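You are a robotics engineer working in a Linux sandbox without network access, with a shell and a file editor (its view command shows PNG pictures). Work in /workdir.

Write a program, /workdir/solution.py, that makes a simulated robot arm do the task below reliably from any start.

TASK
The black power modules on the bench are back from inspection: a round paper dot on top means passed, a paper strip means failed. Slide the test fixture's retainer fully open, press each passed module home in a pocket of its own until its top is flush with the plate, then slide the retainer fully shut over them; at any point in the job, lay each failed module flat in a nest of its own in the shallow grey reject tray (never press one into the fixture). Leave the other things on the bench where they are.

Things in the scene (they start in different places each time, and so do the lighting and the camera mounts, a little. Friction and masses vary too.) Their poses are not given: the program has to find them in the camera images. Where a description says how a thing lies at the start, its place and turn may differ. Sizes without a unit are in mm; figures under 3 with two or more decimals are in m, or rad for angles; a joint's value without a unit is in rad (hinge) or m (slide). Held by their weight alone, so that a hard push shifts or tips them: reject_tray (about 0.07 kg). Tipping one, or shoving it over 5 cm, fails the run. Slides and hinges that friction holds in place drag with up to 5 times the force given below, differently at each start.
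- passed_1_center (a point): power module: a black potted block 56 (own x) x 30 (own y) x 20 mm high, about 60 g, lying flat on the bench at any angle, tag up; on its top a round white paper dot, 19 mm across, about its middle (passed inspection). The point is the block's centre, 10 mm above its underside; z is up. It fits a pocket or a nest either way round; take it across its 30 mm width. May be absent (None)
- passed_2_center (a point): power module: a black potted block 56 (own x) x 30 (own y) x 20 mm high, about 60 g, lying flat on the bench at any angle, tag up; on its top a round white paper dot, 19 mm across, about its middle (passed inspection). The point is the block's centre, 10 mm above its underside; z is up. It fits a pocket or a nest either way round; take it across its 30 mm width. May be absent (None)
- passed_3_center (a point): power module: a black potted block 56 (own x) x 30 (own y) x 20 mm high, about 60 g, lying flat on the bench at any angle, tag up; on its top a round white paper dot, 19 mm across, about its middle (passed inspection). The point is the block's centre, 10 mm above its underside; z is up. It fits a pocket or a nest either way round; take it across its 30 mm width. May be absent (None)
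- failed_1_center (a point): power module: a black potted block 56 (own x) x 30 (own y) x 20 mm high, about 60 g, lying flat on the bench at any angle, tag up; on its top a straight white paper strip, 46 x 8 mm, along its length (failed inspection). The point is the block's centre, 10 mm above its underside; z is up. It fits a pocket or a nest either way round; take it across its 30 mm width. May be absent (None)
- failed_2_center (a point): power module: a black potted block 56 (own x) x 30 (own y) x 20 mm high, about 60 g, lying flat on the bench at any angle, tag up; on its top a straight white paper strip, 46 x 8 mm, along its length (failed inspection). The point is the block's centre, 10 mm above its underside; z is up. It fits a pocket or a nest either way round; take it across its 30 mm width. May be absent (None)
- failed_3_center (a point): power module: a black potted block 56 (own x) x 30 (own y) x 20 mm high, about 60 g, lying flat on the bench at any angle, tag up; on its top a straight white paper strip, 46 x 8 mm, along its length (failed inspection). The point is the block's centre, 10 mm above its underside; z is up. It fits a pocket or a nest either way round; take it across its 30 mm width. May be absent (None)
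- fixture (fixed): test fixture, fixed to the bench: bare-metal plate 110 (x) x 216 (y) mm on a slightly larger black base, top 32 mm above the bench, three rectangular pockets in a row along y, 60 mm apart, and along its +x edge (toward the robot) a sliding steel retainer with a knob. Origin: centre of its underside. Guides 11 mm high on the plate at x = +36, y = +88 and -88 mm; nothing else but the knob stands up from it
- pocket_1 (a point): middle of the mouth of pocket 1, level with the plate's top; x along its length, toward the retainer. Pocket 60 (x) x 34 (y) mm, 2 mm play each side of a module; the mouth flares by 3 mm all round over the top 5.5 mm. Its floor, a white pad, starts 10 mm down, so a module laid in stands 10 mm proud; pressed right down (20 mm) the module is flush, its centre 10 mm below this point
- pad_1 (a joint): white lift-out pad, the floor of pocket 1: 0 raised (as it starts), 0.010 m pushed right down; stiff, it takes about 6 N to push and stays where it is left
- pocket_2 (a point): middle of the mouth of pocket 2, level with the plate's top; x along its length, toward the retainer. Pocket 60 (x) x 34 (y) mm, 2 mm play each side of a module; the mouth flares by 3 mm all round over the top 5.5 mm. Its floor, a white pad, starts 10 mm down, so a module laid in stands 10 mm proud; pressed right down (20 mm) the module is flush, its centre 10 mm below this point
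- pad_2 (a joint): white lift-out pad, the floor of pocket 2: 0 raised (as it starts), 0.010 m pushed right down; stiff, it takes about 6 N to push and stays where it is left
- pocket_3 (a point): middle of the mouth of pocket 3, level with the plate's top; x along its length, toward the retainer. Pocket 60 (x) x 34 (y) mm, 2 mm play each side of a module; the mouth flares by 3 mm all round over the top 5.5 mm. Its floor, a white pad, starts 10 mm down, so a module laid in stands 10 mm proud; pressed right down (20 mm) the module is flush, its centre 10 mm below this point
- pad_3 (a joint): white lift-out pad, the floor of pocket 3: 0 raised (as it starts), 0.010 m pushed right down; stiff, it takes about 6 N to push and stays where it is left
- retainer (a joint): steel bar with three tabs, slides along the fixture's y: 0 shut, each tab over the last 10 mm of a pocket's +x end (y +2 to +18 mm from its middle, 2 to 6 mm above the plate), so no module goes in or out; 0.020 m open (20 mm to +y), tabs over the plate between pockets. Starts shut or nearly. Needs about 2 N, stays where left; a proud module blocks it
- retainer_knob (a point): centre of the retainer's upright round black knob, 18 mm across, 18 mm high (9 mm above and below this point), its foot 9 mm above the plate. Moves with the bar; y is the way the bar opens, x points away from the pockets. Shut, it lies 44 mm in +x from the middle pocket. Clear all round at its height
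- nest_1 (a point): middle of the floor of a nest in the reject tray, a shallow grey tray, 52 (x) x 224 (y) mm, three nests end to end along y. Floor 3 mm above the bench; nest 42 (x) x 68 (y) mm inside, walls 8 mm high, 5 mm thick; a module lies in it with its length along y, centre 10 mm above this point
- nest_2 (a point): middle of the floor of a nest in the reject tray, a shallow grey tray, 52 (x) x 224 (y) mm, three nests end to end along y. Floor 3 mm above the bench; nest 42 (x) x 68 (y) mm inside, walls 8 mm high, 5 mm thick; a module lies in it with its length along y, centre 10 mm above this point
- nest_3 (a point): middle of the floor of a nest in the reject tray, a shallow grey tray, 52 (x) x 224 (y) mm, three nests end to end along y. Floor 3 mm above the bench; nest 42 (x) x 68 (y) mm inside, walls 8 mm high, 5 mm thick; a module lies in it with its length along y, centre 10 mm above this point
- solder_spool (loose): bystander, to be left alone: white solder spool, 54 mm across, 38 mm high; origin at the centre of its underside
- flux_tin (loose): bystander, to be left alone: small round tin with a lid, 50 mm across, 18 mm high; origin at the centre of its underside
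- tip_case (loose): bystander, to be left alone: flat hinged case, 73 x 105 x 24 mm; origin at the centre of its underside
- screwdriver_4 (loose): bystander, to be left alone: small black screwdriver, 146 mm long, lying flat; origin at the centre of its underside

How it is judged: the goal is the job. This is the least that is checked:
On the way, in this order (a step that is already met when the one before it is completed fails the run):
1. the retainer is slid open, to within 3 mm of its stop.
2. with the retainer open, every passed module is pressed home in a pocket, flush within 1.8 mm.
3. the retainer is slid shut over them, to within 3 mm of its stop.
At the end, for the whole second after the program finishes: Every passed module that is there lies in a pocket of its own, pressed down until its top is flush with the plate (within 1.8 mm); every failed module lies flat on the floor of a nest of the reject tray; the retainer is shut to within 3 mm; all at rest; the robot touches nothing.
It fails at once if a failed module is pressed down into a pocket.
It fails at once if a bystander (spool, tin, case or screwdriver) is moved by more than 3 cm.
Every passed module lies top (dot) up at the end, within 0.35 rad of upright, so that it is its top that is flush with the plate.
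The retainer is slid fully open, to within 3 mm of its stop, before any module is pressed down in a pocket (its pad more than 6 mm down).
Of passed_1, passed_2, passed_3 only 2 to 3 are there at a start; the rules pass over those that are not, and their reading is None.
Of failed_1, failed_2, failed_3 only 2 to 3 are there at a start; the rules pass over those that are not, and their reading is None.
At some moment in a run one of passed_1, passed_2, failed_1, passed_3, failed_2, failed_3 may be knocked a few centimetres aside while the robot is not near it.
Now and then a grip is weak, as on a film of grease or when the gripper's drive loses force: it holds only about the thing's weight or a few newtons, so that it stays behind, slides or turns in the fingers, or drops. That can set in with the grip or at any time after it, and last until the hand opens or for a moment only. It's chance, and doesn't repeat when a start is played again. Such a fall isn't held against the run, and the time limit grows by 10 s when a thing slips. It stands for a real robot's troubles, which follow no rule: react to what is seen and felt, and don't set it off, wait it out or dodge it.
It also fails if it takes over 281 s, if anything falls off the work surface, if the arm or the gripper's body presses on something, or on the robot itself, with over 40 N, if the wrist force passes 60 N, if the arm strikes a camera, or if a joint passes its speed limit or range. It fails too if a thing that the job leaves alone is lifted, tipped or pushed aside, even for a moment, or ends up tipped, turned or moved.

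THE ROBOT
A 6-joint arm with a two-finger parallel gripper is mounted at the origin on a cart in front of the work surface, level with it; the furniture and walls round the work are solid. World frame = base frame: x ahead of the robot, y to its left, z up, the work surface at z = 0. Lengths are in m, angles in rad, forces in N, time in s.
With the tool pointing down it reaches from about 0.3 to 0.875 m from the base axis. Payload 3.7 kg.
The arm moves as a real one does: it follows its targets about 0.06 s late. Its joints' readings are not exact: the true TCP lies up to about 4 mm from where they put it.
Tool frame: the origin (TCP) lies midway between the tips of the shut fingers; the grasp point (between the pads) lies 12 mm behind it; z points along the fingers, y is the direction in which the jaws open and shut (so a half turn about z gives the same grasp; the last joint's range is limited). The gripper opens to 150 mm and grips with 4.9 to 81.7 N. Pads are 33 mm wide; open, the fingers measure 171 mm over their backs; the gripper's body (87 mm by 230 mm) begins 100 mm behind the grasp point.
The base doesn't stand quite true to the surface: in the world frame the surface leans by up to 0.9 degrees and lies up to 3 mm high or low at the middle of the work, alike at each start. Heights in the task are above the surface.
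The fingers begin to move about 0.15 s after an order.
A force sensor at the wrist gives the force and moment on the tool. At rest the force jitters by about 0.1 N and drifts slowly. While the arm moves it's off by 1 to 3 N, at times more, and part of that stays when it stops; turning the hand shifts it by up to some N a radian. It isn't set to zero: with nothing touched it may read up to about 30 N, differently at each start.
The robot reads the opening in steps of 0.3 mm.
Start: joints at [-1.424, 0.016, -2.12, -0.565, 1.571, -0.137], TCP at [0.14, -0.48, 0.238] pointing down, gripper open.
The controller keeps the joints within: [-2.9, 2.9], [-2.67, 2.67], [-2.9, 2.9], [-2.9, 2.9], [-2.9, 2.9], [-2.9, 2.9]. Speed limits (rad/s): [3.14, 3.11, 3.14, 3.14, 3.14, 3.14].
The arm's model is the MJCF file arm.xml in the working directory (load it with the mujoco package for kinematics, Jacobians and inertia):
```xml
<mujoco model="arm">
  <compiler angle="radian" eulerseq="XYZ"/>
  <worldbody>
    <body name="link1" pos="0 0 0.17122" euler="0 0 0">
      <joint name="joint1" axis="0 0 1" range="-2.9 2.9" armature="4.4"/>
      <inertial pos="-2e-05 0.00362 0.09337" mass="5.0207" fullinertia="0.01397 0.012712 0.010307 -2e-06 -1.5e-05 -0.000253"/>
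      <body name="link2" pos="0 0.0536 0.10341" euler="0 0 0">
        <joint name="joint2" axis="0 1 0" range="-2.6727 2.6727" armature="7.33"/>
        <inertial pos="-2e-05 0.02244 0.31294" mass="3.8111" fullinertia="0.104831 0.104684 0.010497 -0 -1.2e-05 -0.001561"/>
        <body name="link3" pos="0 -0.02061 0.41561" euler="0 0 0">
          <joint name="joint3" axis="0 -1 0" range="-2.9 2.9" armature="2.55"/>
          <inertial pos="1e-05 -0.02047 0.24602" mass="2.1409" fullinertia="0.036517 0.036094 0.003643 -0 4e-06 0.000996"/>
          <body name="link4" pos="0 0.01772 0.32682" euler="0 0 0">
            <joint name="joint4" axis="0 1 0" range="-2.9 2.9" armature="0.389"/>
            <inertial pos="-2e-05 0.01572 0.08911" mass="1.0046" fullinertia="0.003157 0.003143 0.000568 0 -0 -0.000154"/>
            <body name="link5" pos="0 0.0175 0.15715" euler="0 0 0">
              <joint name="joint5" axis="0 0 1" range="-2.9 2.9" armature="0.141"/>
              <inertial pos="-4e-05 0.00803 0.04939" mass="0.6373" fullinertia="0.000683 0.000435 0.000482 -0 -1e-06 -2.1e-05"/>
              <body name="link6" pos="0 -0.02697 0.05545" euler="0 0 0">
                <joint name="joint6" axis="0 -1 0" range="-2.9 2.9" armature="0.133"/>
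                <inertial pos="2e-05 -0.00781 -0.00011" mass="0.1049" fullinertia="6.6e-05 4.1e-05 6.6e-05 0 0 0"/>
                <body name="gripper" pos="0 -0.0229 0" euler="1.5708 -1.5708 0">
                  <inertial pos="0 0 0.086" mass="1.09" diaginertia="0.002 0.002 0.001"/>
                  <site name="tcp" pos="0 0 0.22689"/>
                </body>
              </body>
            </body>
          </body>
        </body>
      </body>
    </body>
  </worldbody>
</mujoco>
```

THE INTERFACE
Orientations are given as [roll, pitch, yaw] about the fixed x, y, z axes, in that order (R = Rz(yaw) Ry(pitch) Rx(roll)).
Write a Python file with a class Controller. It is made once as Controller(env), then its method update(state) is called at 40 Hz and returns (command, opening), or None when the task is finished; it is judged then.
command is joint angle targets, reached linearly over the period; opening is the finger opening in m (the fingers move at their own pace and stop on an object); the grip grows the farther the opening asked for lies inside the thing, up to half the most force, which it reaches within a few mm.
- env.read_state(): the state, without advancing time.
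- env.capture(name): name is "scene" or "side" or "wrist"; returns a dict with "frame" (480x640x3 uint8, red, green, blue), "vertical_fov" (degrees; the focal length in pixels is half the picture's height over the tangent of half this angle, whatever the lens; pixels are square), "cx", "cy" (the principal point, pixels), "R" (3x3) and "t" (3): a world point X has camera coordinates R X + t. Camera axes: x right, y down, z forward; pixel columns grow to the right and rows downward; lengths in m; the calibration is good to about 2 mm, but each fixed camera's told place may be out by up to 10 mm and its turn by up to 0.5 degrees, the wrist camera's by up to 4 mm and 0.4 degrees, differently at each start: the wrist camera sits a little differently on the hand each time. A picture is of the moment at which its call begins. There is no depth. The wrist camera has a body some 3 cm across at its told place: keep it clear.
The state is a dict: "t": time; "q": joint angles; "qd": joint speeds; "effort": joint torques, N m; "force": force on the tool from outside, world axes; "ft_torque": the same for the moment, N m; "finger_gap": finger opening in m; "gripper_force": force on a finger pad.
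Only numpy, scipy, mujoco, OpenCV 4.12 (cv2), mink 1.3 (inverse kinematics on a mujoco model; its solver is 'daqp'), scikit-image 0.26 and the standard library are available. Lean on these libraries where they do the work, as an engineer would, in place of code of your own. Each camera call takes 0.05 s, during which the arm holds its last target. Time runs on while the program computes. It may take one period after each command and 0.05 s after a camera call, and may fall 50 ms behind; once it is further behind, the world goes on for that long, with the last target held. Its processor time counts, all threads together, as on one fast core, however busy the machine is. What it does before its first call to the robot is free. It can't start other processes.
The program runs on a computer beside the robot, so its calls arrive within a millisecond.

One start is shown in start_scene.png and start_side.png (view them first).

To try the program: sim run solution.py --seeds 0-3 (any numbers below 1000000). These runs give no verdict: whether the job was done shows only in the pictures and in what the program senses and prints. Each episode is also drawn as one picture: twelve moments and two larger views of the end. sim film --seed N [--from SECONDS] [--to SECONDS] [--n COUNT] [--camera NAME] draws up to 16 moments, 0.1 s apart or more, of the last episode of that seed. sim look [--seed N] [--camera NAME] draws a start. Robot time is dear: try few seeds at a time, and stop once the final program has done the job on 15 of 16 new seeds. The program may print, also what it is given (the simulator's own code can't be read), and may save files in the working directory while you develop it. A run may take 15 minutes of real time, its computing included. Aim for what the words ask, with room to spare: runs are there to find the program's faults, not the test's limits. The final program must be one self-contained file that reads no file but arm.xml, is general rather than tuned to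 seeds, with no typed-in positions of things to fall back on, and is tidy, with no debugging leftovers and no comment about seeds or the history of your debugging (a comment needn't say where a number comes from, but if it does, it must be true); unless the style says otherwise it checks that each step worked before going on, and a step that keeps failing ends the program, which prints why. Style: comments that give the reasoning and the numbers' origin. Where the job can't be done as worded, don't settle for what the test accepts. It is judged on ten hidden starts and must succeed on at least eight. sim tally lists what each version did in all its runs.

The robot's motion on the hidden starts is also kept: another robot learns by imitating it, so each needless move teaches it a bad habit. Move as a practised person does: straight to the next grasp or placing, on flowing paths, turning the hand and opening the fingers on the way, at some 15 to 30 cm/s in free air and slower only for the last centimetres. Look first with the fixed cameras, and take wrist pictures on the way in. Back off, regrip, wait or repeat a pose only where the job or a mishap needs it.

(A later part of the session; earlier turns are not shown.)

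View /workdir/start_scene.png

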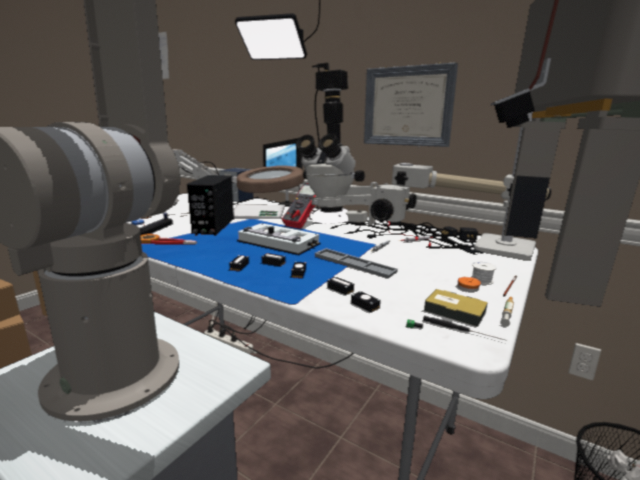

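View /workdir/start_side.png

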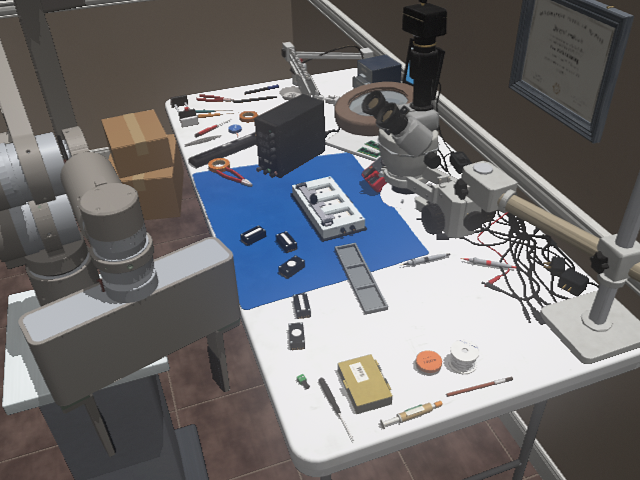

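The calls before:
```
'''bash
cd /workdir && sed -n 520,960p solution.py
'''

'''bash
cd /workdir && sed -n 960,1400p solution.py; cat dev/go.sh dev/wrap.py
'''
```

```text
    grid((-0.015, 0.015), (-0.015, 0.015), (-0.015, 0.015)) + [0.082, 0.009, -0.207]])

# The bench's built-in equipment, which stands in the same place at every start; triangulated from
# camera pictures.  These are only kept clear of, and never used to find anything.
FURNITURE = [Box.standing(Frame.level(foot, yaw), np.array(size)) for foot, yaw, size in (
    ((0.83, 0.19, 0.05), 0, (0.20, 0.27, 0.40)),        # microscope's body, multimeter
    ((0.845, -0.06, 0.05), 0, (0.20, 0.24, 0.22)),      # its arm and focusing knob
    ((0.76, 0.14, 0.225), 0, (0.10, 0.16, 0.10)),       # eyepiece tubes
    ((0.74, 0.14, 0.25), 0, (0.10, 0.16, 0.08)),        # eyepieces
    ((0.81, 0.39, 0.12), 0, (0.20, 0.22, 0.08)),        # magnifier lamp
    ((0.598, 0.467, 0), 0.5, (0.21, 0.08, 0.16)))]      # power supply
FURNITURE_ROOM = 10 * MM


def clearance(poses, points, boxes):
    """A lower bound on the distance from tool-frame points at these hand poses to the boxes."""
    poses = np.atleast_2d(poses)
    cloud = (poses[:, None, :3] + points @ hand_axes(*poses[:, 3:].T).mT).reshape(-1, 3)
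    low, high = cloud.min(0, initial=np.inf), cloud.max(0, initial=-np.inf)
    least = 0.02
    for box in boxes:
        reach = np.abs(box.frame.R) @ box.size / 2 + least
        if np.all(box.frame.p + reach > low) and np.all(box.frame.p - reach < high):
            x, y, z = (np.abs(box.frame.local(cloud)) - box.size / 2).T
            least = min(least, np.maximum(np.maximum(x, y), z).min())
    return least


@dataclass
class Grip:
    """How a module sits in the fingers, seen from the module."""
    by_ends: bool       # across its length instead of its width
    lean: float         # of the hand
    ahead: float        # TCP from the middle of the top, toward the camera's side
    depth: float        # TCP below the top
    aside: float = 0.0  # TCP from the middle of the top, to the left of the camera's side

    @property
    def span(self):
        return MODULE[0 if self.by_ends else 1]

    def yaws(self, top):
        """The hand's yaws at which this grip fits a module's top."""
        yaw = half_turns(top.yaw + self.by_ends * np.pi / 2)
        return [yaw, yaw - np.pi, yaw + np.pi]

    def bearing(self, top, yaw):
        """The top's frame about the yaw nearest the given one, without any roll: (frame, yaw, pitch)."""
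        axis = top.R[:, int(self.by_ends)]
        axis = axis * np.sign(axis[:2] @ [np.cos(yaw), np.sin(yaw)])
        yaw += half_turns(np.arctan2(axis[1], axis[0]) - yaw)
        pitch = np.arcsin(axis[2])
        return Frame(top.p, hand_axes(yaw, pitch) * [1, -1, -1]), yaw, pitch

    def hand(self, top, yaw):
        """The hand pose, at about this yaw, that has the module's top at `top`."""
        frame, yaw, pitch = self.bearing(top, yaw)
        return np.r_[frame.world(np.array([self.ahead, self.aside, -self.depth])), yaw, self.lean + pitch]

    def as_seen(self, top, pose):
        """The grip that a module seen at `top` has in the hand at `pose`."""
        frame, _, pitch = self.bearing(top, pose[3])
        ahead, aside, height = frame.local(pose[:3])
        return Grip(self.by_ends, pose[4] - pitch, ahead, -height, aside)

    def in_tool(self, points):
        """Tool-frame places of points given from the top's middle: ahead, aside and up."""
        return (points - [self.ahead, self.aside, -self.depth]) @ hand_axes(0.0, self.lean)

    def top_in(self, pose):
        """Where the module's top is when the hand is at `pose`."""
        tool = Frame(pose[:3], hand_axes(*pose[3:]))
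        return Frame.level(tool.world(self.in_tool(np.zeros(3))), pose[3] + self.by_ends * np.pi / 2)

    def underside(self):
        length, width = MODULE[1::-1] if self.by_ends else MODULE[:2]
        return self.in_tool(grid(np.linspace(-length / 2, length / 2, 6),
                                 np.linspace(-width / 2, width / 2, 6), [-MODULE[2]]))


# A module stands 10 mm out of a pocket and 12 mm out of a nest; the fingers must stay above both.
GRIP_DEPTH = 8 * MM
# Leaning toward the camera's side slants its view, so less of that is allowed and it costs more.
LEANS = (0, 0.17, -0.17, 0.33, 0.45)


def possible_grips(may_take_ends):
    """Grips from the plainest to the most awkward, each with its cost in seconds of motion.

    The hand leans only where it or its camera would otherwise meet the furniture.  Leaning cannot
    help at a tray under the microscope, toward which the gripper's wide body points; there a
    failed module is taken by its ends.  Off-centre grips make room beside a close neighbour.
    """
    options = [(3 * by_ends + 4 * max(lean, -2 * lean) + 150 * abs(shift),
                Grip(by_ends, lean, shift + lean_offset(lean), GRIP_DEPTH - tip_drop(lean)))
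               for by_ends in ((False, True) if may_take_ends else (False,))
               for lean in LEANS for shift in ((0,) if by_ends else (0, 10 * MM, -10 * MM))]
    return sorted(options, key=lambda option: option[0])


class Arm:
    """Kinematics of the arm."""

    def __init__(self):
        self.model = mujoco.MjModel.from_xml_path("arm.xml")
        self.data = mujoco.MjData(self.model)

    def tool(self, q):
        self.data.qpos[:] = q
        mujoco.mj_kinematics(self.model, self.data)
        return Frame(self.data.site_xpos[0].copy(), self.data.site_xmat[0].reshape(3, 3).copy())

    def pose(self, q):
        tool = self.tool(q)
        heading = q[0] - q[5]       # the yaw, counting whole turns, if the hand is upright
        yaw = heading + half_turns(np.arctan2(tool.R[0, 1], -tool.R[1, 1]) - heading)
        return np.r_[tool.p, yaw, np.arcsin(tool.R[2, 0])]

    def solve(self, pose, q, steps):
        """Joint angles for a hand pose, by Newton steps from q."""
        axes, jacobian = hand_axes(*pose[3:]), np.zeros((6, 6))
        for _ in range(steps):
            tool = self.tool(q)
            mujoco.mj_comPos(self.model, self.data)
            mujoco.mj_jacSite(self.model, self.data, jacobian[:3], jacobian[3:], 0)
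            E = axes @ tool.R.T
            turn = np.array([E[2, 1] - E[1, 2], E[0, 2] - E[2, 0], E[1, 0] - E[0, 1]]) / 2
            step = np.linalg.solve(jacobian, np.concatenate([pose[:3] - tool.p, turn]))
            q = q + step / max(1.0, np.abs(step).max() / 0.5)
        return q

    def reaches(self, pose, share):
        """Whether the pose is within the joints' range, with the wrist clear of the arm's own base.

        `share` is how much of the usual margins to keep.
        """
        bearing = np.arctan2(pose[1], pose[0]) - 0.14
        q = self.solve(pose, np.array([bearing, 0.5, -2.2, -1.1, np.pi / 2, bearing - pose[3]]), 7)
        there = np.linalg.norm(self.tool(q).p - pose[:3]) < MM
        wrist_radius = np.hypot(*self.data.body("link4").xpos[:2])
        return there and np.abs(q).max() < 2.9 - 0.08 * share and wrist_radius > 0.13 + 0.015 * share


# ========================================= Motion =========================================

SPEED, TURN_SPEED, LEAN_SPEED = 0.28, 1.9, 0.8      # cruising, per second
BLEND = 0.25                                        # seconds by which a descent overlaps the last correction
RAMP = 0.35                                         # seconds to reach cruising speed


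def duration(delta):
    """Seconds for a change of hand pose; short moves do not reach cruising speed."""
    cruise = max(np.linalg.norm(delta[:3]) / SPEED, abs(delta[3]) / TURN_SPEED, abs(delta[4]) / LEAN_SPEED)
    return cruise + RAMP if cruise > RAMP else max(2 * np.sqrt(cruise * RAMP), 0.1)


@dataclass
class Stroke:
    """One smooth change of hand pose.  Strokes that overlap in time add up to a rounded path."""
    delta: np.ndarray
    start: float
    length: float

    @property
    def end(self):
        return self.start + self.length

    def at(self, t):
        ramp = min(RAMP, self.length / 2)

        def run_up(t):      # distance covered at a speed that rises smoothly from 0 to 1
            early = np.clip(t, 0, ramp)
            return (early - ramp / np.pi * np.sin(np.pi * early / ramp)) / 2 + np.maximum(t - ramp, 0)

        cruise = self.length - ramp
        return np.multiply.outer((run_up(t - self.start) - run_up(t - self.start - cruise)) / cruise, self.delta)


def routes(start, goal, floor):
    """Ways from start to goal that cruise at `floor` or higher, the most direct first.

    Each is a list of strokes (across, turn, up, down, and perhaps a bow toward the robot).
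    """
    delta = goal - start
    across, turn, lift = delta * [1, 1, 0, 0, 0], delta * [0, 0, 0, 1, 1], np.r_[UP, 0, 0]
    inward = -np.r_[(start + goal)[:2], 0, 0, 0] / np.linalg.norm((start + goal)[:2])
    options = itertools.product((0, 0.012, 0.024, 0.04, 0.06), (0.3, 0.6, 0.9),
                                ((0, 1), (0, 0.6), (0.4, 1)), (0, 0.06))
    for extra, wait, (first, last), bow in sorted(
            options, key=lambda o: 8 * o[0] + 0.3 * o[1] + (1 + o[2][0] - o[2][1]) + 10 * o[3]):
        cruise = max(start[2], max(goal[2], floor) + extra)
        up, down = lift * (cruise - start[2]), lift * (goal[2] - cruise)
        begin = wait * duration(up)
        length = max(duration(across) + 4 * bow, duration(turn) / (last - first), 2 * duration(bow * inward))
        strokes = [Stroke(across, begin, length),
                   Stroke(turn, begin + first * length, (last - first) * length),
                   Stroke(up, 0, duration(up))]
        if up.any() or extra:
            strokes.append(Stroke(down, begin + length - (1 - wait) * duration(down), duration(down)))
        else:
            strokes.append(Stroke(down, begin, max(length, duration(down))))
        if bow:
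            strokes += [Stroke(bow * inward, begin, length / 2),
                        Stroke(-bow * inward, begin + length / 2, length / 2)]
        yield strokes


class Robot:
    """Moves and senses.  Methods that take time are generators that yield once per period."""

    def __init__(self, env):
        self.env, self.arm = env, Arm()
        self.state = env.read_state()
        self.q = np.array(self.state["q"])
        self.opening = self.state["finger_gap"]
        self.base, self.strokes, self.clock = self.arm.pose(self.q), [], 0.0
        self.speed = 0.0                        # of the push under way
        self.zero = np.array(self.state["force"])
        self.holding = None                     # the Grip on a module that should be in the fingers

    @property
    def goal(self):
        """The pose at which the strokes under way will end."""
        return self.base + sum(s.delta for s in self.strokes)

    @property
    def pose(self):
        return self.arm.pose(self.state["q"])

    @property
    def gap(self):
        return self.state["finger_gap"]

    @property
    def force(self):
        return self.state["force"] - self.zero

    def tick(self, pace=1.0):
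        self.clock += pace * DT
        self.base = self.base + sum(s.delta for s in self.strokes if s.end <= self.clock)
        self.strokes = [s for s in self.strokes if s.end > self.clock]
        target = self.base + sum(s.at(self.clock) for s in self.strokes)
        step = self.arm.solve(target, self.q, 2) - self.q
        self.q = self.q + step / max(1.0, np.abs(step).max() / (2.6 * DT))     # the limit is 3.1 rad/s
        yield self.q, self.opening
        # Fingers that close well inside the module's size have lost it.
        if self.holding and self.gap < self.holding.span - 4 * MM:
            self.holding = None
            raise Dropped(self.pose[:3])

    def wait(self, seconds, until=lambda: False):
        for _ in range(round(seconds / DT)):
            if until():
                break
            yield from self.tick()

    def finish(self, early=0.0):
        """Follow the strokes under way until `early` seconds before they end."""
        while any(s.end - early > self.clock for s in self.strokes):
            yield from self.tick()

    def steer(self, goal, least=0.0):
        """Blend in a change of goal from now on."""
        delta = goal - self.goal
        self.strokes.append(Stroke(delta, self.clock, max(duration(delta), least)))

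    def shift(self, offset):
        self.steer(self.goal + np.r_[offset, 0, 0])

    def brake(self):
        for pace in np.linspace(1, 0, 8)[1:]:
            yield from self.tick(pace)
        self.base, self.strokes = self.base + sum(s.at(self.clock) for s in self.strokes), []
        self.speed = 0.0

    def travel(self, goal, opening, obstacles, floor, early):
        """Head for `goal` by the most direct clear route, until `early` seconds before arriving.

        The fingertips, or the module in them, cruise at least at height `floor`.
        """
        start = self.goal
        points = self.holding.underside() if self.holding else np.vstack(
            [finger_points(self.gap), finger_points(opening)])
        hang = -min((points @ hand_axes(0.0, p[4])[2]).min() for p in (start, goal))
        best = (-np.inf, None)
        for strokes in routes(start, goal, floor + hang):
            times = np.arange(0, max(s.end for s in strokes), 0.04)
            path = start + sum(s.at(times) for s in strokes)
            # Straight above either end the hand is meant to be close to things.
            off = np.min([np.abs((path - end) * [1, 1, 0, 0.03, 0.03]).max(1) for end in (start, goal)], 0)
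            room = clearance(path[off > MM], points, obstacles) - 3 * MM
            if room > best[0]:
                room = min(room, clearance(path[::2], UPPER_HAND, FURNITURE) - FURNITURE_ROOM / 2)
            if room > best[0]:
                best = (room, strokes)
            if room >= 0:
                break
        if best[0] < -5 * MM:
            raise JobFailed("there is no clear way for the hand")
        for stroke in best[1]:
            stroke.start += self.clock
        self.strokes += best[1]
        yield from self.wait(best[1][0].start - self.clock)
        self.opening = opening
        yield from self.finish(early)

    def tare(self):
        """Get ready for a push: the sensor's offset changes as the hand moves and turns."""
        self.speed = 0.0
        self.zero = np.array(self.state["force"])

    def push(self, direction, to, slow_zone, slow, limit, give=False):
        """Move along `direction` until the TCP is at `to` along it; True if `limit` N stops it first.

        The arm is stiff and follows late, so a contact overshoots in proportion to its speed: the
        last `slow_zone` is covered at `slow`, and less as the force nears the limit.  With `give`
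        the hand yields to sideways force, so that a pocket's flare can guide the module.
        """
        while True:
            load = -self.force @ direction
            if load > limit:
                lead = max((self.goal - self.pose)[:3] @ direction, 0)
                self.base = self.base - np.r_[lead * direction, 0, 0]
                self.speed = 0.0
                return True
            left = to - self.goal[:3] @ direction
            if left < 1e-5:
                return False
            allowed = np.sqrt(slow ** 2 + 2 * 0.5 * max(left - slow_zone - self.speed * DT, 0))
            self.speed = min(self.speed + 0.8 * DT, allowed * min(1, 1.4 - load / limit), 0.15)
            move = direction * min(self.speed * DT, left)
            sideways = self.force + load * direction
            if give and np.linalg.norm(sideways) > 3:
                move += sideways / np.linalg.norm(sideways) * min(np.linalg.norm(sideways) - 3, 8) * 0.002 * DT
            self.base = self.base + np.r_[move, 0, 0]
            yield from self.tick()

    def lower(self, z, slow_zone, limit, give=False):
        """Go down to height z, setting off as the strokes under way die out; True if stopped by force."""
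        yield from self.finish(BLEND)
        self.tare()
        return (yield from self.push(-UP, -z, slow_zone, 0.028, limit, give))

    def drive_home(self, direction, stop, stroke, most_drag):
        """Push a slide to its stop, expected at TCP place `stop` along `direction`; True if it got there.

        Its drag differs from start to start, so the stop is felt as a rise above the drag met on the way.
        """
        self.tare()
        felt = yield from self.push(direction, stop - 2.2 * MM, stroke, 0.03, most_drag + 8)
        if not felt:    # the target may pass the stop by some mm, as the arm gives under the load
            felt = yield from self.push(direction, stop + 8 * MM, np.inf, 0.012, 8 - self.force @ direction)
        return felt and abs(self.pose[:3] @ direction - stop) < 3 * MM


# ========================================== The job ==========================================

class Dropped(Exception):
    """The module has left the fingers, with the TCP at `place`."""

    def __init__(self, place):
        super().__init__()
        self.place = place


@dataclass
class Plan:
    """How one module is to be moved."""
    module: Module
    grip: Grip
    opening: float
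    pick_yaw: float
    target: object      # the number of a pocket or nest, or the top's Frame at a spot on the bench
    place_yaw: float


CRUISE_HEIGHT = 28 * MM     # clears modules and the tip case, and keeps a dropped module's fall short
LOOK_HEIGHT = 25 * MM       # fingertips above a module when its close-up is taken
SEARCH_HEIGHT = 0.1         # clears a dropped module wherever it may have come to lie
PICTURE_LEAD = 0.1          # seconds before arriving: slow enough for a sharp picture
ATTEMPTS = 3
MOST_MISHAPS = 10


def raised(pose, height):
    return pose + np.r_[height * UP, 0, 0]


class Controller:
    def __init__(self, env):
        self.env, self.robot = env, Robot(env)
        self.loose = []                             # modules still to be put away
        self.glimpsed = []                          # unconfirmed sightings from the side camera
        self.just_found = None                      # the module last searched for
        self.filled = {True: set(), False: set()}   # pockets (passed) and nests (failed) in use
        self.heights = []                           # points of the bench's surface, as measured
        self.mount_shift, self.side_shift = np.zeros(3), np.zeros(3)
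        self.fixture = self.tray = None
        self.tray_measured = False                  # by the wrist camera
        self.bystanders = []
        self.retainer = 0.0
        self.steps = self.job()

    def update(self, state):
        self.robot.state = state
        try:
            return next(self.steps, None)
        except JobFailed as reason:
            print(f"Stopping: {reason}.")
            return None

    def job(self):
        self.read_layout()
        yield from self.slide_retainer(RETAINER_TRAVEL)
        mishaps = 0
        while True:
            self.look_from_side()       # for a module that was hidden, or has been knocked
            if not self.loose:
                break
            mishaps += not (yield from self.put_one_away())
            if mishaps > MOST_MISHAPS:
                raise JobFailed("the modules keep slipping or will not go into their places")
        if min(map(len, self.filled.values())) < 2:
            raise JobFailed("fewer than two modules of one kind were found")
        yield from self.slide_retainer(0.0)
        self.robot.shift(0.035 * UP)
        yield from self.robot.finish()

    # ---- Looking ----

    def bench(self, point):
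        """The bench's height under a point: a plane through what has been measured, held toward level."""
        rows = [np.r_[1, p[:2] - WORK_MIDDLE] for p in self.heights] + list(np.diag([0.3, 0.1, 0.1]))
        plane = np.linalg.lstsq(np.array(rows), [p[2] for p in self.heights] + [0, 0, 0], rcond=None)[0]
        return plane @ np.r_[1, point[:2] - WORK_MIDDLE]

    def wrist_view(self):
        tool = self.robot.arm.tool(self.robot.state["q"])
        return View(self.env.capture("wrist"), tool.R @ self.mount_shift)

    def read_layout(self):
```

```text
    def read_layout(self):
        robot = self.robot
        self.mount_shift = calibrate_wrist(self.wrist_view(), robot.arm.tool(robot.state["q"]), robot.gap)
        view = View(self.env.capture("side"))
        middle, yaws = np.r_[WORK_MIDDLE, 0], np.arange(-0.6, 0.61, 0.05)
        self.fixture, score = match_outline(view, FIXTURE_OUTLINE, PLATE[2], middle, WORK_HALF,
                                            np.pi + yaws, 3 * MM)
        if score < 0.3:
            raise JobFailed("the fixture is not in view")
        self.tray, score = match_outline(view, TRAY_OUTLINE, RIM_SEEN, middle, WORK_HALF, yaws, 3 * MM,
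                                         [Box.standing(self.fixture, 1.08 * PLATE)])
        if score < 0.3:
            raise JobFailed("the reject tray is not in view")
        self.bystanders = find_tip_case(view)
        self.loose = self.modules_from_side(view)

    def is_put_away(self, view, pixel):
        """Whether a top seen at this pixel is that of a module already in its pocket or nest."""
        tops = [self.seat(passed, i).p - passed * PAD_DEPTH * UP
                for passed, slots in self.filled.items() for i in slots]
        return any(np.linalg.norm(view.on_plane(pixel, top[2]) - top) < 18 * MM for top in tops)

    def modules_from_side(self, view):
        """The loose modules in a side picture, except one half hidden by the fingertips."""
        fingertips = view.project(self.robot.pose[:3])
        found = [module_from_afar(view, centre, dot, direction)
                 for centre, dot, direction in find_tags(view, self.bench(WORK_MIDDLE) + MODULE[2])
                 if not self.is_put_away(view, view.project(centre))
                 and np.linalg.norm(view.project(centre) - fingertips) > 20]
        return [module for module in found if module]

    def look_from_side(self):
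        """Keep track of modules that were hidden at the start or have been knocked.

        The arm can look like a module from there, so one not known before must be seen twice.
        """
        for new in self.note(self.modules_from_side(View(self.env.capture("side"), self.side_shift)), False):
            if new not in self.loose:
                if any(np.linalg.norm(new.top.p - old.top.p) < 6 * MM for old in self.glimpsed):
                    self.loose.append(new)
                self.glimpsed.append(new)

    def look_close_up(self, view):
        found, z = [], self.bench(WORK_MIDDLE) + MODULE[2]
        for screws, pixels in itertools.islice(find_screws(view, z), 30):
            pixel = pixels[1:3].mean(0)
            place = view.on_plane(pixel, z)
            if self.is_put_away(view, pixel) or any(
                    np.linalg.norm(view.on_plane(pixel, m.top.p[2]) - m.top.p) < 20 * MM for m in found):
                continue
            expected = self.bench(place) + MODULE[2]
            module = module_close_up(view, screws, pixels, expected, 2.5 * MM)
            if module:
                found.append(module)
                if module.top.tilt < 0.03 and abs(module.top.p[2] - expected) < 6 * MM:
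                    # One picture's height is good to about 1.5 mm; the bench's plane steadies it.
                    self.heights.append(module.top.p - MODULE[2] * UP)
                    steadied = (module.top.p[2] + 2 * (self.bench(place) + MODULE[2])) / 3
                    module.top.p = view.on_plane(view.project(module.top.p), steadied)
        return self.note(found, True)

    def note(self, found, add_new):
        """Bring the list of loose modules up to date with those just seen; returns their entries."""
        cost = np.ones((len(found), len(self.loose)))
        for (i, new), (j, old) in itertools.product(enumerate(found), enumerate(self.loose)):
            distance = np.linalg.norm(new.top.p - old.top.p)
            if new.passed == old.passed and distance < old.doubt:
                cost[i, j] = distance
        # The square root favours one long shift over several short ones.
        for i, j in zip(*linear_sum_assignment(np.sqrt(cost))):
            if cost[i, j] < 1:
                new, old = found[i], self.loose[j]
                if new.close_up or not old.close_up or cost[i, j] > 12 * MM:
                    old.top, old.close_up, old.doubt = new.top, new.close_up, new.doubt
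                found[i] = old
        self.loose += [module for module in found if add_new and module not in self.loose]
        return found

    def module_near(self, view, point):
        """The module whose top is expected about `point`, in or between the fingers, or None."""
        near = (module_close_up(view, screws, pixels, point[2], 1.5 * MM)
                for screws, pixels in find_screws(view, point[2])
                if np.linalg.norm(view.on_plane(pixels[1:3].mean(0), point[2]) - point) < 22 * MM)
        return next(filter(None, itertools.islice(near, 5)), None)

    def find_fixture_close_up(self, view):
        """Measure the fixture from nearby, and from that learn how far off the side camera is."""
        rough, score = match_outline(view, FIXTURE_OUTLINE, PLATE[2], self.fixture.p, 0.03,
                                     self.fixture.yaw + np.arange(-0.06, 0.061, 0.015), 1.5 * MM)
        exact = fit_fixture(view, rough, 4 * MM, 4 * MM) if score > 0.25 else None
        if exact:
            self.side_shift = exact.p - self.fixture.p
            for frame in [self.tray] + [m.top for m in self.loose] + [b.frame for b in self.bystanders]:
                frame.p += self.side_shift
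            self.fixture = exact
            self.heights += [exact.p] * 2       # its marks lie wider apart than a module's
            self.look_close_up(view)
            self.find_tray_close_up(view, 0.33)
        return exact is not None

    def refine_fixture(self, view):
        """Measure it again in the pose of the work: a half turn of the hand shifts it by some mm."""
        exact = fit_fixture(view, self.fixture, 3 * MM, 0.3 * MM)
        if not exact:
            rough, _ = match_outline(view, FIXTURE_OUTLINE, PLATE[2], self.fixture.p, 0.01, [self.fixture.yaw], MM)
            exact = fit_fixture(view, rough, 3 * MM, 0.3 * MM)
        self.fixture = exact or self.fixture

    def find_tray_close_up(self, view, least_score):
        """Measure the tray, which may have shifted, from as much of it as shows past the hand."""
        robot = self.robot
        tool = robot.arm.tool(robot.state["q"])
        hand = [Box.standing(tool, np.array([0.038, robot.gap + 0.028, 0.112]), (0, 0, -0.11)),
                Box.standing(tool, np.array([0.09, 0.23, 0.01]), (0, 0, -0.12))]
        if robot.holding:
            hand.append(Box.standing(robot.holding.top_in(robot.pose), MODULE + 5 * MM, -MODULE[2] * UP))
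        middle = np.r_[self.tray.p[:2], self.bench(self.tray.p)]
        tray, score = match_outline(view, TRAY_OUTLINE, RIM_SEEN, middle, 0.014 if self.tray_measured else 0.03,
                                    self.tray.yaw + np.arange(-0.048, 0.05, 0.012), MM, hand)
        if score > least_score:
            self.tray, self.tray_measured = tray, True

    # ---- Planning ----

    def seat(self, passed, slot):
        """Where a module's top is when it has been laid in a pocket (not yet pressed) or a nest."""
        if passed:
            return Frame.level(self.fixture.world(POCKETS[slot] + (MODULE[2] - PAD_DEPTH) * UP), self.fixture.yaw)
        # The end nests are filled 1 mm toward the tray's ends, to leave finger room at the middle one.
        place = self.tray.world(NESTS[slot] + [0, (slot - 1) * MM, MODULE[2]])
        return Frame.level(place, self.tray.yaw + np.pi / 2)

    def obstacles(self, but=None):
        """What the fingers and a carried module must keep clear of."""
        fixture, knob = self.fixture, KNOB_TOP * [1, 1, 0] + [0, self.retainer, 0]
        return self.bystanders + FURNITURE + [
            Box.standing(fixture, PLATE),
            Box.standing(fixture, np.array([122, 250, 20]) * MM),       # base and its connectors
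            Box.standing(fixture, np.array([28, 200, 43]) * MM, knob * [1, 0, 0]),      # bar and guides
            Box.standing(fixture, np.r_[2 * KNOB_RADIUS, 2 * KNOB_RADIUS, KNOB_TOP[2]], knob),
            Box.standing(self.tray, TRAY),
        ] + [Module(False, self.seat(False, i), True).box for i in self.filled[False]
             ] + [module.box for module in self.loose if module is not but]

    def can_work_at(self, pose, rise, planned=False):
        """Whether the arm reaches the pose and keeps clear of the furniture there and on rising from it.

        A pose that was `planned` with full margins may use up half of them as it is corrected.
        """
        share = 0.5 if planned else 1.0
        return (clearance([pose, raised(pose, rise)], UPPER_HAND, FURNITURE) >= share * FURNITURE_ROOM
                and self.robot.arm.reaches(pose, share))

    def attitude_for(self, pose_at):
        """A workable pose_at(yaw, lean), square to the fixture and turned least from the present one."""
        yaw_now, lean_now = self.robot.goal[3:]
        for yaw in sorted((0, np.pi, -np.pi), key=lambda yaw: abs(yaw - yaw_now)):
            for lean in sorted(LEANS, key=lambda lean: abs(lean - lean_now)):
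                if self.can_work_at(pose_at(yaw, lean), 0.035):
                    return pose_at(yaw, lean)
        raise JobFailed("the hand has no room at the fixture")

    def opening_for(self, module, grip, yaw, planned=False):
        """How wide the fingers can come down on a module, or None if they have no room."""
        pose = grip.hand(module.top, yaw)
        if self.can_work_at(pose, 0.04, planned):
            obstacles = self.obstacles(but=module)
            for play in (18 * MM, 12 * MM, 7 * MM):
                # Checked 4 mm up, since fingertips may come down close over a low thing.
                if clearance(raised(pose, 4 * MM), finger_points(grip.span + play), obstacles) > 3 * MM:
                    return grip.span + play
        return None

    def slot_under(self, module):
        """The free pocket or nest, whichever is its kind's, in which a module lies; or None."""
        for slot in {0, 1, 2} - self.filled[module.passed]:
            seat = self.seat(module.passed, slot)
            x, y, z = seat.local(module.top.p)
            play = 4 * MM if module.passed else 9 * MM
            if (module.close_up and max(abs(x), abs(y)) < play and z < 4 * MM and module.top.tilt < 0.1
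                    and abs(half_turns(module.top.yaw - seat.yaw)) < 0.25):
                return slot
        return None

    def top_at(self, module, target):
        return target if isinstance(target, Frame) else self.seat(module.passed, target)

    def best_plan(self, module, targets, may_take_ends):
        """The quickest way, counting the grip's awkwardness, to take a module to one of the targets."""
        here, best = self.robot.goal, (np.inf, None)
        least_time = None
        for cost, grip in possible_grips(may_take_ends):
            if best[1] and cost + least_time >= best[0]:
                break
            places = [(target, pose) for target in targets for top in [self.top_at(module, target)]
                      for yaw in grip.yaws(top) for pose in [grip.hand(top, yaw)]
                      if self.can_work_at(pose, 0.04 if module.passed else 0.025)]
            for yaw in grip.yaws(module.top) if places else []:
                pick, opening = grip.hand(module.top, yaw), self.opening_for(module, grip, yaw)
                for target, place in places if opening else []:
                    moves = (pick - here, place - pick)
                    time = sum(duration(move) + 0.15 * abs(move[3]) for move in moves)
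                    if cost + time < best[0]:
                        best = (cost + time, Plan(module, grip, opening, yaw, target, place[3]))
                        least_time = sum(duration(move * [1, 1, 1, 0, 0]) for move in moves) + 0.3
        return best[1]

    def clear_spots(self, near):
        """Places on the open bench, in front of the fixture and the tray, to set a module down."""
        obstacles, square = self.obstacles(), grid(*[np.linspace(-0.05, 0.05, 7)] * 2, [0])
        spots = sorted(grid(np.arange(0.42, 0.53, 0.025), np.arange(-0.2, 0.26, 0.025)),
                       key=lambda xy: np.linalg.norm(xy - near[:2]))
        for xy in spots:
            if clearance(np.r_[xy, self.bench(xy) + 5 * MM, 0, 0], square, obstacles) > 0:
                return [Frame.level(np.r_[xy, self.bench(xy) + MODULE[2]], yaw) for yaw in (0, np.pi / 2)]
        return []

    def choose(self):
        """The next module, failed ones first so that the job ends at the fixture, and how to move it.

        One that is hemmed in waits for its neighbours to go, and failing that is moved into the open.
        """
        here = self.robot.goal[:3]
        modules = sorted(self.loose, key=lambda m: (m.passed, np.linalg.norm(m.top.p - here)))
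        for module in modules:
            free = {0, 1, 2} - self.filled[module.passed]
            if not (module.passed or self.tray_measured):
                free = free & {1} or free       # over the middle nest the camera sees enough of the tray
            plan = self.best_plan(module, free, not module.passed)
            if plan:
                return plan
        for module in modules:
            plan = self.best_plan(module, self.clear_spots(module.top.p), True)
            if plan:
                return plan
        raise JobFailed("the fingers have no room at any module that is left")

    # ---- Acting ----

    def travel(self, goal, opening, early=PICTURE_LEAD):
        yield from self.robot.travel(goal, opening, self.obstacles(), self.bench(goal) + CRUISE_HEIGHT, early)

    def slide_retainer(self, to):
        """Straddle the knob and push it along until the stop is felt where it should be."""
        robot, opening = self.robot, 30 * MM

        def over_knob(yaw, lean):
            top = self.fixture.world(KNOB_TOP + [0, self.retainer, 0])
            return np.r_[top + tip_drop(lean) * UP, yaw + half_turns(self.fixture.yaw - yaw), lean]

        attitude = self.attitude_for(over_knob)[3:]
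        for _ in range(ATTEMPTS):
            measured = bool(self.heights)
            yield from self.travel(raised(over_knob(*attitude), 10 * MM if measured else 32 * MM), opening)
            if not measured:
                if not self.find_fixture_close_up(self.wrist_view()):
                    yield from robot.finish()
                    if not self.find_fixture_close_up(self.wrist_view()):
                        raise JobFailed("the fixture's marks cannot be made out")
                robot.steer(raised(over_knob(*attitude), 32 * MM), BLEND)
            # The fingertips go 13 mm down the 18 mm knob, which leaves 5 mm above the bar.
            if (yield from robot.lower(over_knob(*attitude)[2] - 13 * MM, 0, 10)):
                continue
            direction = self.fixture.R[:, 1] * (1 if to else -1)
            stop = self.fixture.world(KNOB_TOP + [0, to, 0]) @ direction + opening / 2 - KNOB_RADIUS
            home = yield from robot.drive_home(direction, stop, RETAINER_TRAVEL + 3 * MM, 10)
            reached = self.fixture.local(robot.pose[:3] - (opening / 2 - KNOB_RADIUS) * direction)[1]
            self.retainer = to if home else np.clip(reached, 0, RETAINER_TRAVEL)
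            robot.shift(-3 * MM * direction)
            yield from robot.finish(0.03)
            if home:
                return
        raise JobFailed(f"the retainer will not slide {'open' if to else 'shut'}")

    def put_one_away(self):
        """Deal with one loose module; False after a mishap, with the module still on the list."""
        for module in self.loose:       # a dropped one may have fallen into place
            slot = self.slot_under(module)
            if slot is not None:
                return (yield from self.finish_off(module, slot))
        plan = self.choose()
        module = plan.module
        if not (yield from self.pick(plan)):
            return False
        self.loose.remove(module)
        module.handled = True
        try:
            yield from self.lay_down(plan)
        except Dropped as drop:
            yield from self.robot.brake()
            module.top = Frame.level(np.r_[drop.place[:2], MODULE[2]], module.top.yaw)
            module.close_up = False
            self.loose.append(module)
            yield from self.search(module)
            return False
        self.loose.append(module)
        if isinstance(plan.target, Frame):
            return True
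        slot = self.slot_under(module)
        return slot is not None and (yield from self.finish_off(module, slot))

    def finish_off(self, module, slot):
        """Strike off a module that lies in its nest or, once it is pressed home, in its pocket."""
        if module.passed and not (yield from self.press(module, slot)):
            yield from self.search(module)
            return False
        self.loose.remove(module)
        self.filled[module.passed].add(slot)
        return True

    def search(self, module):
        """Look for a module that is not where it should be, from above where it was last known."""
        robot, module.doubt, self.just_found = self.robot, 0.2, module
        robot.opening = max(robot.opening, 50 * MM)
        if robot.goal[2] > self.bench(robot.goal) + CRUISE_HEIGHT:
            yield from robot.wait(0.4, lambda: robot.gap > 45 * MM)
            if module in self.look_close_up(self.wrist_view()):
                return
        self.look_from_side()
        for turn in (0, 0.8, -0.8):
            # A little short of the place, so that it shows beyond the fingers rather than behind one.
            options = [np.r_[module.top.p[:2] - back * np.array([np.cos(yaw), np.sin(yaw)]), SEARCH_HEIGHT, yaw, lean]
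                       for back, lean in ((0.02, 0), (0.05, 0.17), (0.08, 0.33))
                       for yaw in (robot.goal[3] + turn, turn / 2)]
            pose = next((pose for pose in options if self.can_work_at(pose, 0)), None)
            if pose is not None:
                yield from self.travel(pose, 80 * MM, early=0)
                if module in self.look_close_up(self.wrist_view()):
                    return
        if module.handled:
            raise JobFailed("a module that slipped cannot be found with its tag up")
        self.loose.remove(module)       # a false sighting, or knocked far and listed again

    def pick(self, plan):
        """Take the module, correcting the aim from a close-up on the way in; False if that fails."""
        robot, module, grip = self.robot, plan.module, plan.grip
        above = GRIP_DEPTH + LOOK_HEIGHT
        expected = grip.hand(module.top, plan.pick_yaw)
        yield from self.travel(raised(expected, above), plan.opening)
        if module not in self.look_close_up(self.wrist_view()):
            yield from robot.finish()
            # Glare or a shadow's edge can spoil this one view; then a fresh search's measure stands.
            if module not in self.look_close_up(self.wrist_view()) and module is not self.just_found:
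                yield from self.search(module)
                return False
        self.just_found = None
        pose = grip.hand(module.top, plan.pick_yaw)
        opening = self.opening_for(module, grip, pose[3], planned=True)
        if opening is None or np.linalg.norm((pose - expected)[:3]) > 20 * MM:      # it was knocked
            yield from robot.finish()
            return False
        robot.opening = opening
        robot.steer(raised(pose, above), BLEND)
        if (yield from robot.lower(pose[2], 0, 10)):
            yield from self.search(module)
            return False
        robot.opening = grip.span - 10 * MM
        yield from robot.wait(0.075)
        self.look_from_side()       # in the time the fingers take to start closing
        yield from robot.wait(0.8, lambda: robot.state["gripper_force"] > 15 or robot.gap < grip.span - 4 * MM)
        robot.holding = grip
        return True

    def lay_down(self, plan):
        """Carry the module to its target, let it go there, and see how it lies."""
        robot, module, target = self.robot, plan.module, plan.target
        in_pocket = module.passed and not isinstance(target, Frame)
        above = CRUISE_HEIGHT - NESTS[0, 2]
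        # If the module lands on a rim the aim is out, so further tries shift it a little each way.
        for nudge in np.array([[0, 0, 0], [-3, 0, 0], [3, 0, 0], [0, -3, 0], [0, 3, 0]]) * MM:
            pose = robot.holding.hand(self.top_at(module, target), plan.place_yaw)
            yield from self.travel(raised(pose, above), robot.opening)
            # One picture shows both the target and how the module sits in the fingers.
            view, here = self.wrist_view(), robot.pose
            if in_pocket:
                self.refine_fixture(view)
            elif not isinstance(target, Frame):
                self.find_tray_close_up(view, 0.06)     # as little as one end may show
            held = self.module_near(view, robot.holding.top_in(here).p)
            top = self.top_at(module, target)
            if held:
                seen = robot.holding.as_seen(held.top, here)
                in_fingers = seen.depth + tip_drop(seen.lean) > MM
                if in_fingers and self.can_work_at(seen.hand(top, plan.place_yaw), above, planned=True):
                    robot.holding = seen
            pose = robot.holding.hand(Frame(top.world(nudge), top.R), plan.place_yaw)
            robot.steer(raised(pose, above), BLEND)
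            if in_pocket:       # the plate's height is well known: stop with the fingertips just above it
                rim = PAD_DEPTH
                low = pose[2] + max(0.5 * MM, robot.holding.depth + tip_drop(pose[4]) - 8.5 * MM)
            else:               # the bench's is less so: go on until it is felt
                rim, low = NEST_WALL, pose[2] - 5 * MM
            felt = yield from robot.lower(low, pose[2] + rim + 2 * MM - low, 6, give=in_pocket)
            if not felt or robot.pose[2] < pose[2] + 0.6 * rim:     # else it has landed on a rim
                break
        grip, robot.holding = robot.holding, None
        if felt:
            robot.shift(0.7 * MM * UP)      # take the load off, so that opening drags nothing
        robot.opening = grip.span + (5 if grip.by_ends else 8) * MM
        yield from robot.wait(0.8, lambda: robot.gap > grip.span + 3 * MM)
        top = Frame(np.r_[top.p[:2], grip.top_in(robot.pose).p[2]], top.R)
        laid = self.module_near(self.wrist_view(), top.p)
        module.top, module.close_up = laid.top if laid else top, True

    def press(self, module, slot):
        """Shut the fingers above the module in a pocket and press it down; True if it went flush."""
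        robot = self.robot

        def flush(yaw, lean):
            top = Frame.level(self.fixture.world(POCKETS[slot]), self.fixture.yaw)
            return Grip(False, lean, lean_offset(lean), -tip_drop(lean)).hand(top, yaw)

        pose, opening = flush(*robot.goal[3:]), 6 * MM
        if np.abs((pose - robot.goal)[[0, 1, 3]] / [0.015, 0.006, 0.1]).max() < 1:      # just laid in
            robot.steer(raised(pose, PAD_DEPTH + 5 * MM))
            yield from robot.finish(0.18)       # the fingers start 0.15 s after their order
            robot.opening = opening
        else:
            pose = self.attitude_for(flush)
            yield from self.travel(raised(pose, PAD_DEPTH + 8 * MM), opening, early=0)
        yield from robot.wait(1.0, lambda: robot.gap < opening + 8 * MM)
        return (yield from robot.drive_home(-UP, -pose[2], PAD_DEPTH, 30))
cd /workdir; cat solution.py dev/wrap.py > dev/dbg.py; sim run dev/dbg.py --seeds $1 | grep -v -e printed: -e drawn | cut -c1-190

# ---------------- development instrumentation ----------------
import pickle as _pk, zlib as _z
np.set_printoptions(precision=1, suppress=True, linewidth=200)
_C=Controller; _L={'shots':[],'log':[]}; _R=[None]
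def _t(): return '%5.2f'%_R[0].state['t']
def _mm(p): return np.array(p)*1e3
def _wg(cls,name,fmt):
    f=getattr(cls,name)
    def g(self,*a,**k):
        r=yield from f(self,*a,**k)
        s=fmt(self,r,*a,**k)
        if s: print(_t(),name,s)
        return r
    setattr(cls,name,g)
def _wf(cls,name,fmt):
    f=getattr(cls,name)
    def g(self,*a,**k):
        r=f(self,*a,**k); s=fmt(self,r,*a,**k)
        if s: print(_t(),name,s)
        return r
    setattr(cls,name,g)
_ms=lambda m:'%s%s%s y%.2f t%.2f'%('P' if m.passed else 'F','c' if m.close_up else '',_mm(m.top.p),half_turns(m.top.yaw),m.top.tilt)
_wg(Robot,'drive_home',lambda s,r,d,stop,*a:'%s err %.1f F %.1f'%(r,(s.pose[:3]@d-stop)*1e3,-s.force@d))
_wg(Robot,'push',lambda s,r,d,to,z,v,lim,give=False:(lim<11 and z<1 and r and to-s.pose[:3]@d>.002) and '%s short %.1f F %s'%(r,(to-s.pose[:3]@d)*1e3,s.force))
_wf(_C,'choose',lambda s,r,*a:r and '%s ends %d lean %.2f ahead %.0f open %.0f yaws %.2f %.2f slot %s (%d loose)'%(_ms(r.module),r.grip.by_ends,r.grip.lean,r.grip.ahead*1e3,r.opening*1e3,r.pick_yaw,r.place_yaw,r.target if isinstance(r.target,int) else _mm(r.target.p),len(s.loose)))
_mo=match_outline
def match_outline(*a):
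    r=_mo(*a)
    if len(a)>7 and a[6]==MM and (r[1]<.25 or np.abs(r[0].p-a[3]).max()>.005): print(_t(),'tray',_mm(r[0].p-a[3]),'%.2f'%r[1])
    return r
_wf(_C,'module_near',lambda s,r,v,p:'NONE' if r is None else (np.abs(r.top.p-p).max()>.002 or r.top.tilt>.04) and '%s %.2f'%(_mm(r.top.p-p),r.top.tilt))
_wg(_C,'search',lambda s,r,m:_ms(m))
_wg(Robot,'brake',lambda s,r:'DROP %s'%_mm(s.goal[:3]))
_wg(_C,'put_one_away',lambda s,r:not r and 'MISHAP')
_wf(Grip,'as_seen',lambda s,r,*a:max(abs(r.lean-s.lean)/.04,abs(r.ahead-s.ahead)/.0015,abs(r.depth-s.depth)/.002,abs(r.aside)/.001)>1 and 'd lean %.2f ahead %.1f depth %.1f aside %.1f'%(r.lean-s.lean,(r.ahead-s.ahead)*1e3,(r.depth-s.depth)*1e3,r.aside*1e3))
0 and _wf(_C,'x',lambda s,r,v,p:'%s %.3f'%((_mm(s.fixture.p),s.fixture.yaw) if p else (_mm(s.tray.p),s.tray.yaw)))
_wf(_C,'find_fixture_close_up',lambda s,r,v:'%s %s %.3f side %s mount %s tray %s'%(r,_mm(s.fixture.p),s.fixture.yaw,_mm(s.side_shift),_mm(s.mount_shift),_mm(s.tray.p)))
class _Env:
    def __init__(s,e): s.e=e
    def read_state(s): return s.e.read_state()
    def capture(s,n):
        c=s.e.capture(n); _L['shots'].append(dict(c,name=n,state=_R[0].state)); return c
class Controller(_C):
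    def __init__(s,env):
        _C.__init__(s,_Env(env)); _R[0]=s.robot
    def update(s,st):
        r=None
        try:
            r=_C.update(s,st); _L['log'].append(np.r_[st['t'],s.robot.pose,st['force']-s.robot.zero,st['finger_gap'],st['gripper_force'],s.robot.goal]); return r
        finally:
            if r is None:
                s.env.capture('side'); s.env.capture('wrist')
                _L['shots']=_L['shots'][:58]+_L['shots'][58:][-8:]; _L.update(mount=s.mount_shift,fix=(s.fixture.p,s.fixture.R),tray=(s.tray.p,s.tray.R))
                k=_z.crc32([c for c in _L['shots'] if c['name']=='side'][0]['t'].tobytes())%100000
                print(_t(),'END',k,s.filled,[_ms(m) for m in s.loose]); _pk.dump(_L,open(f'/workdir/dev/run_{k}.pkl','wb'))
```

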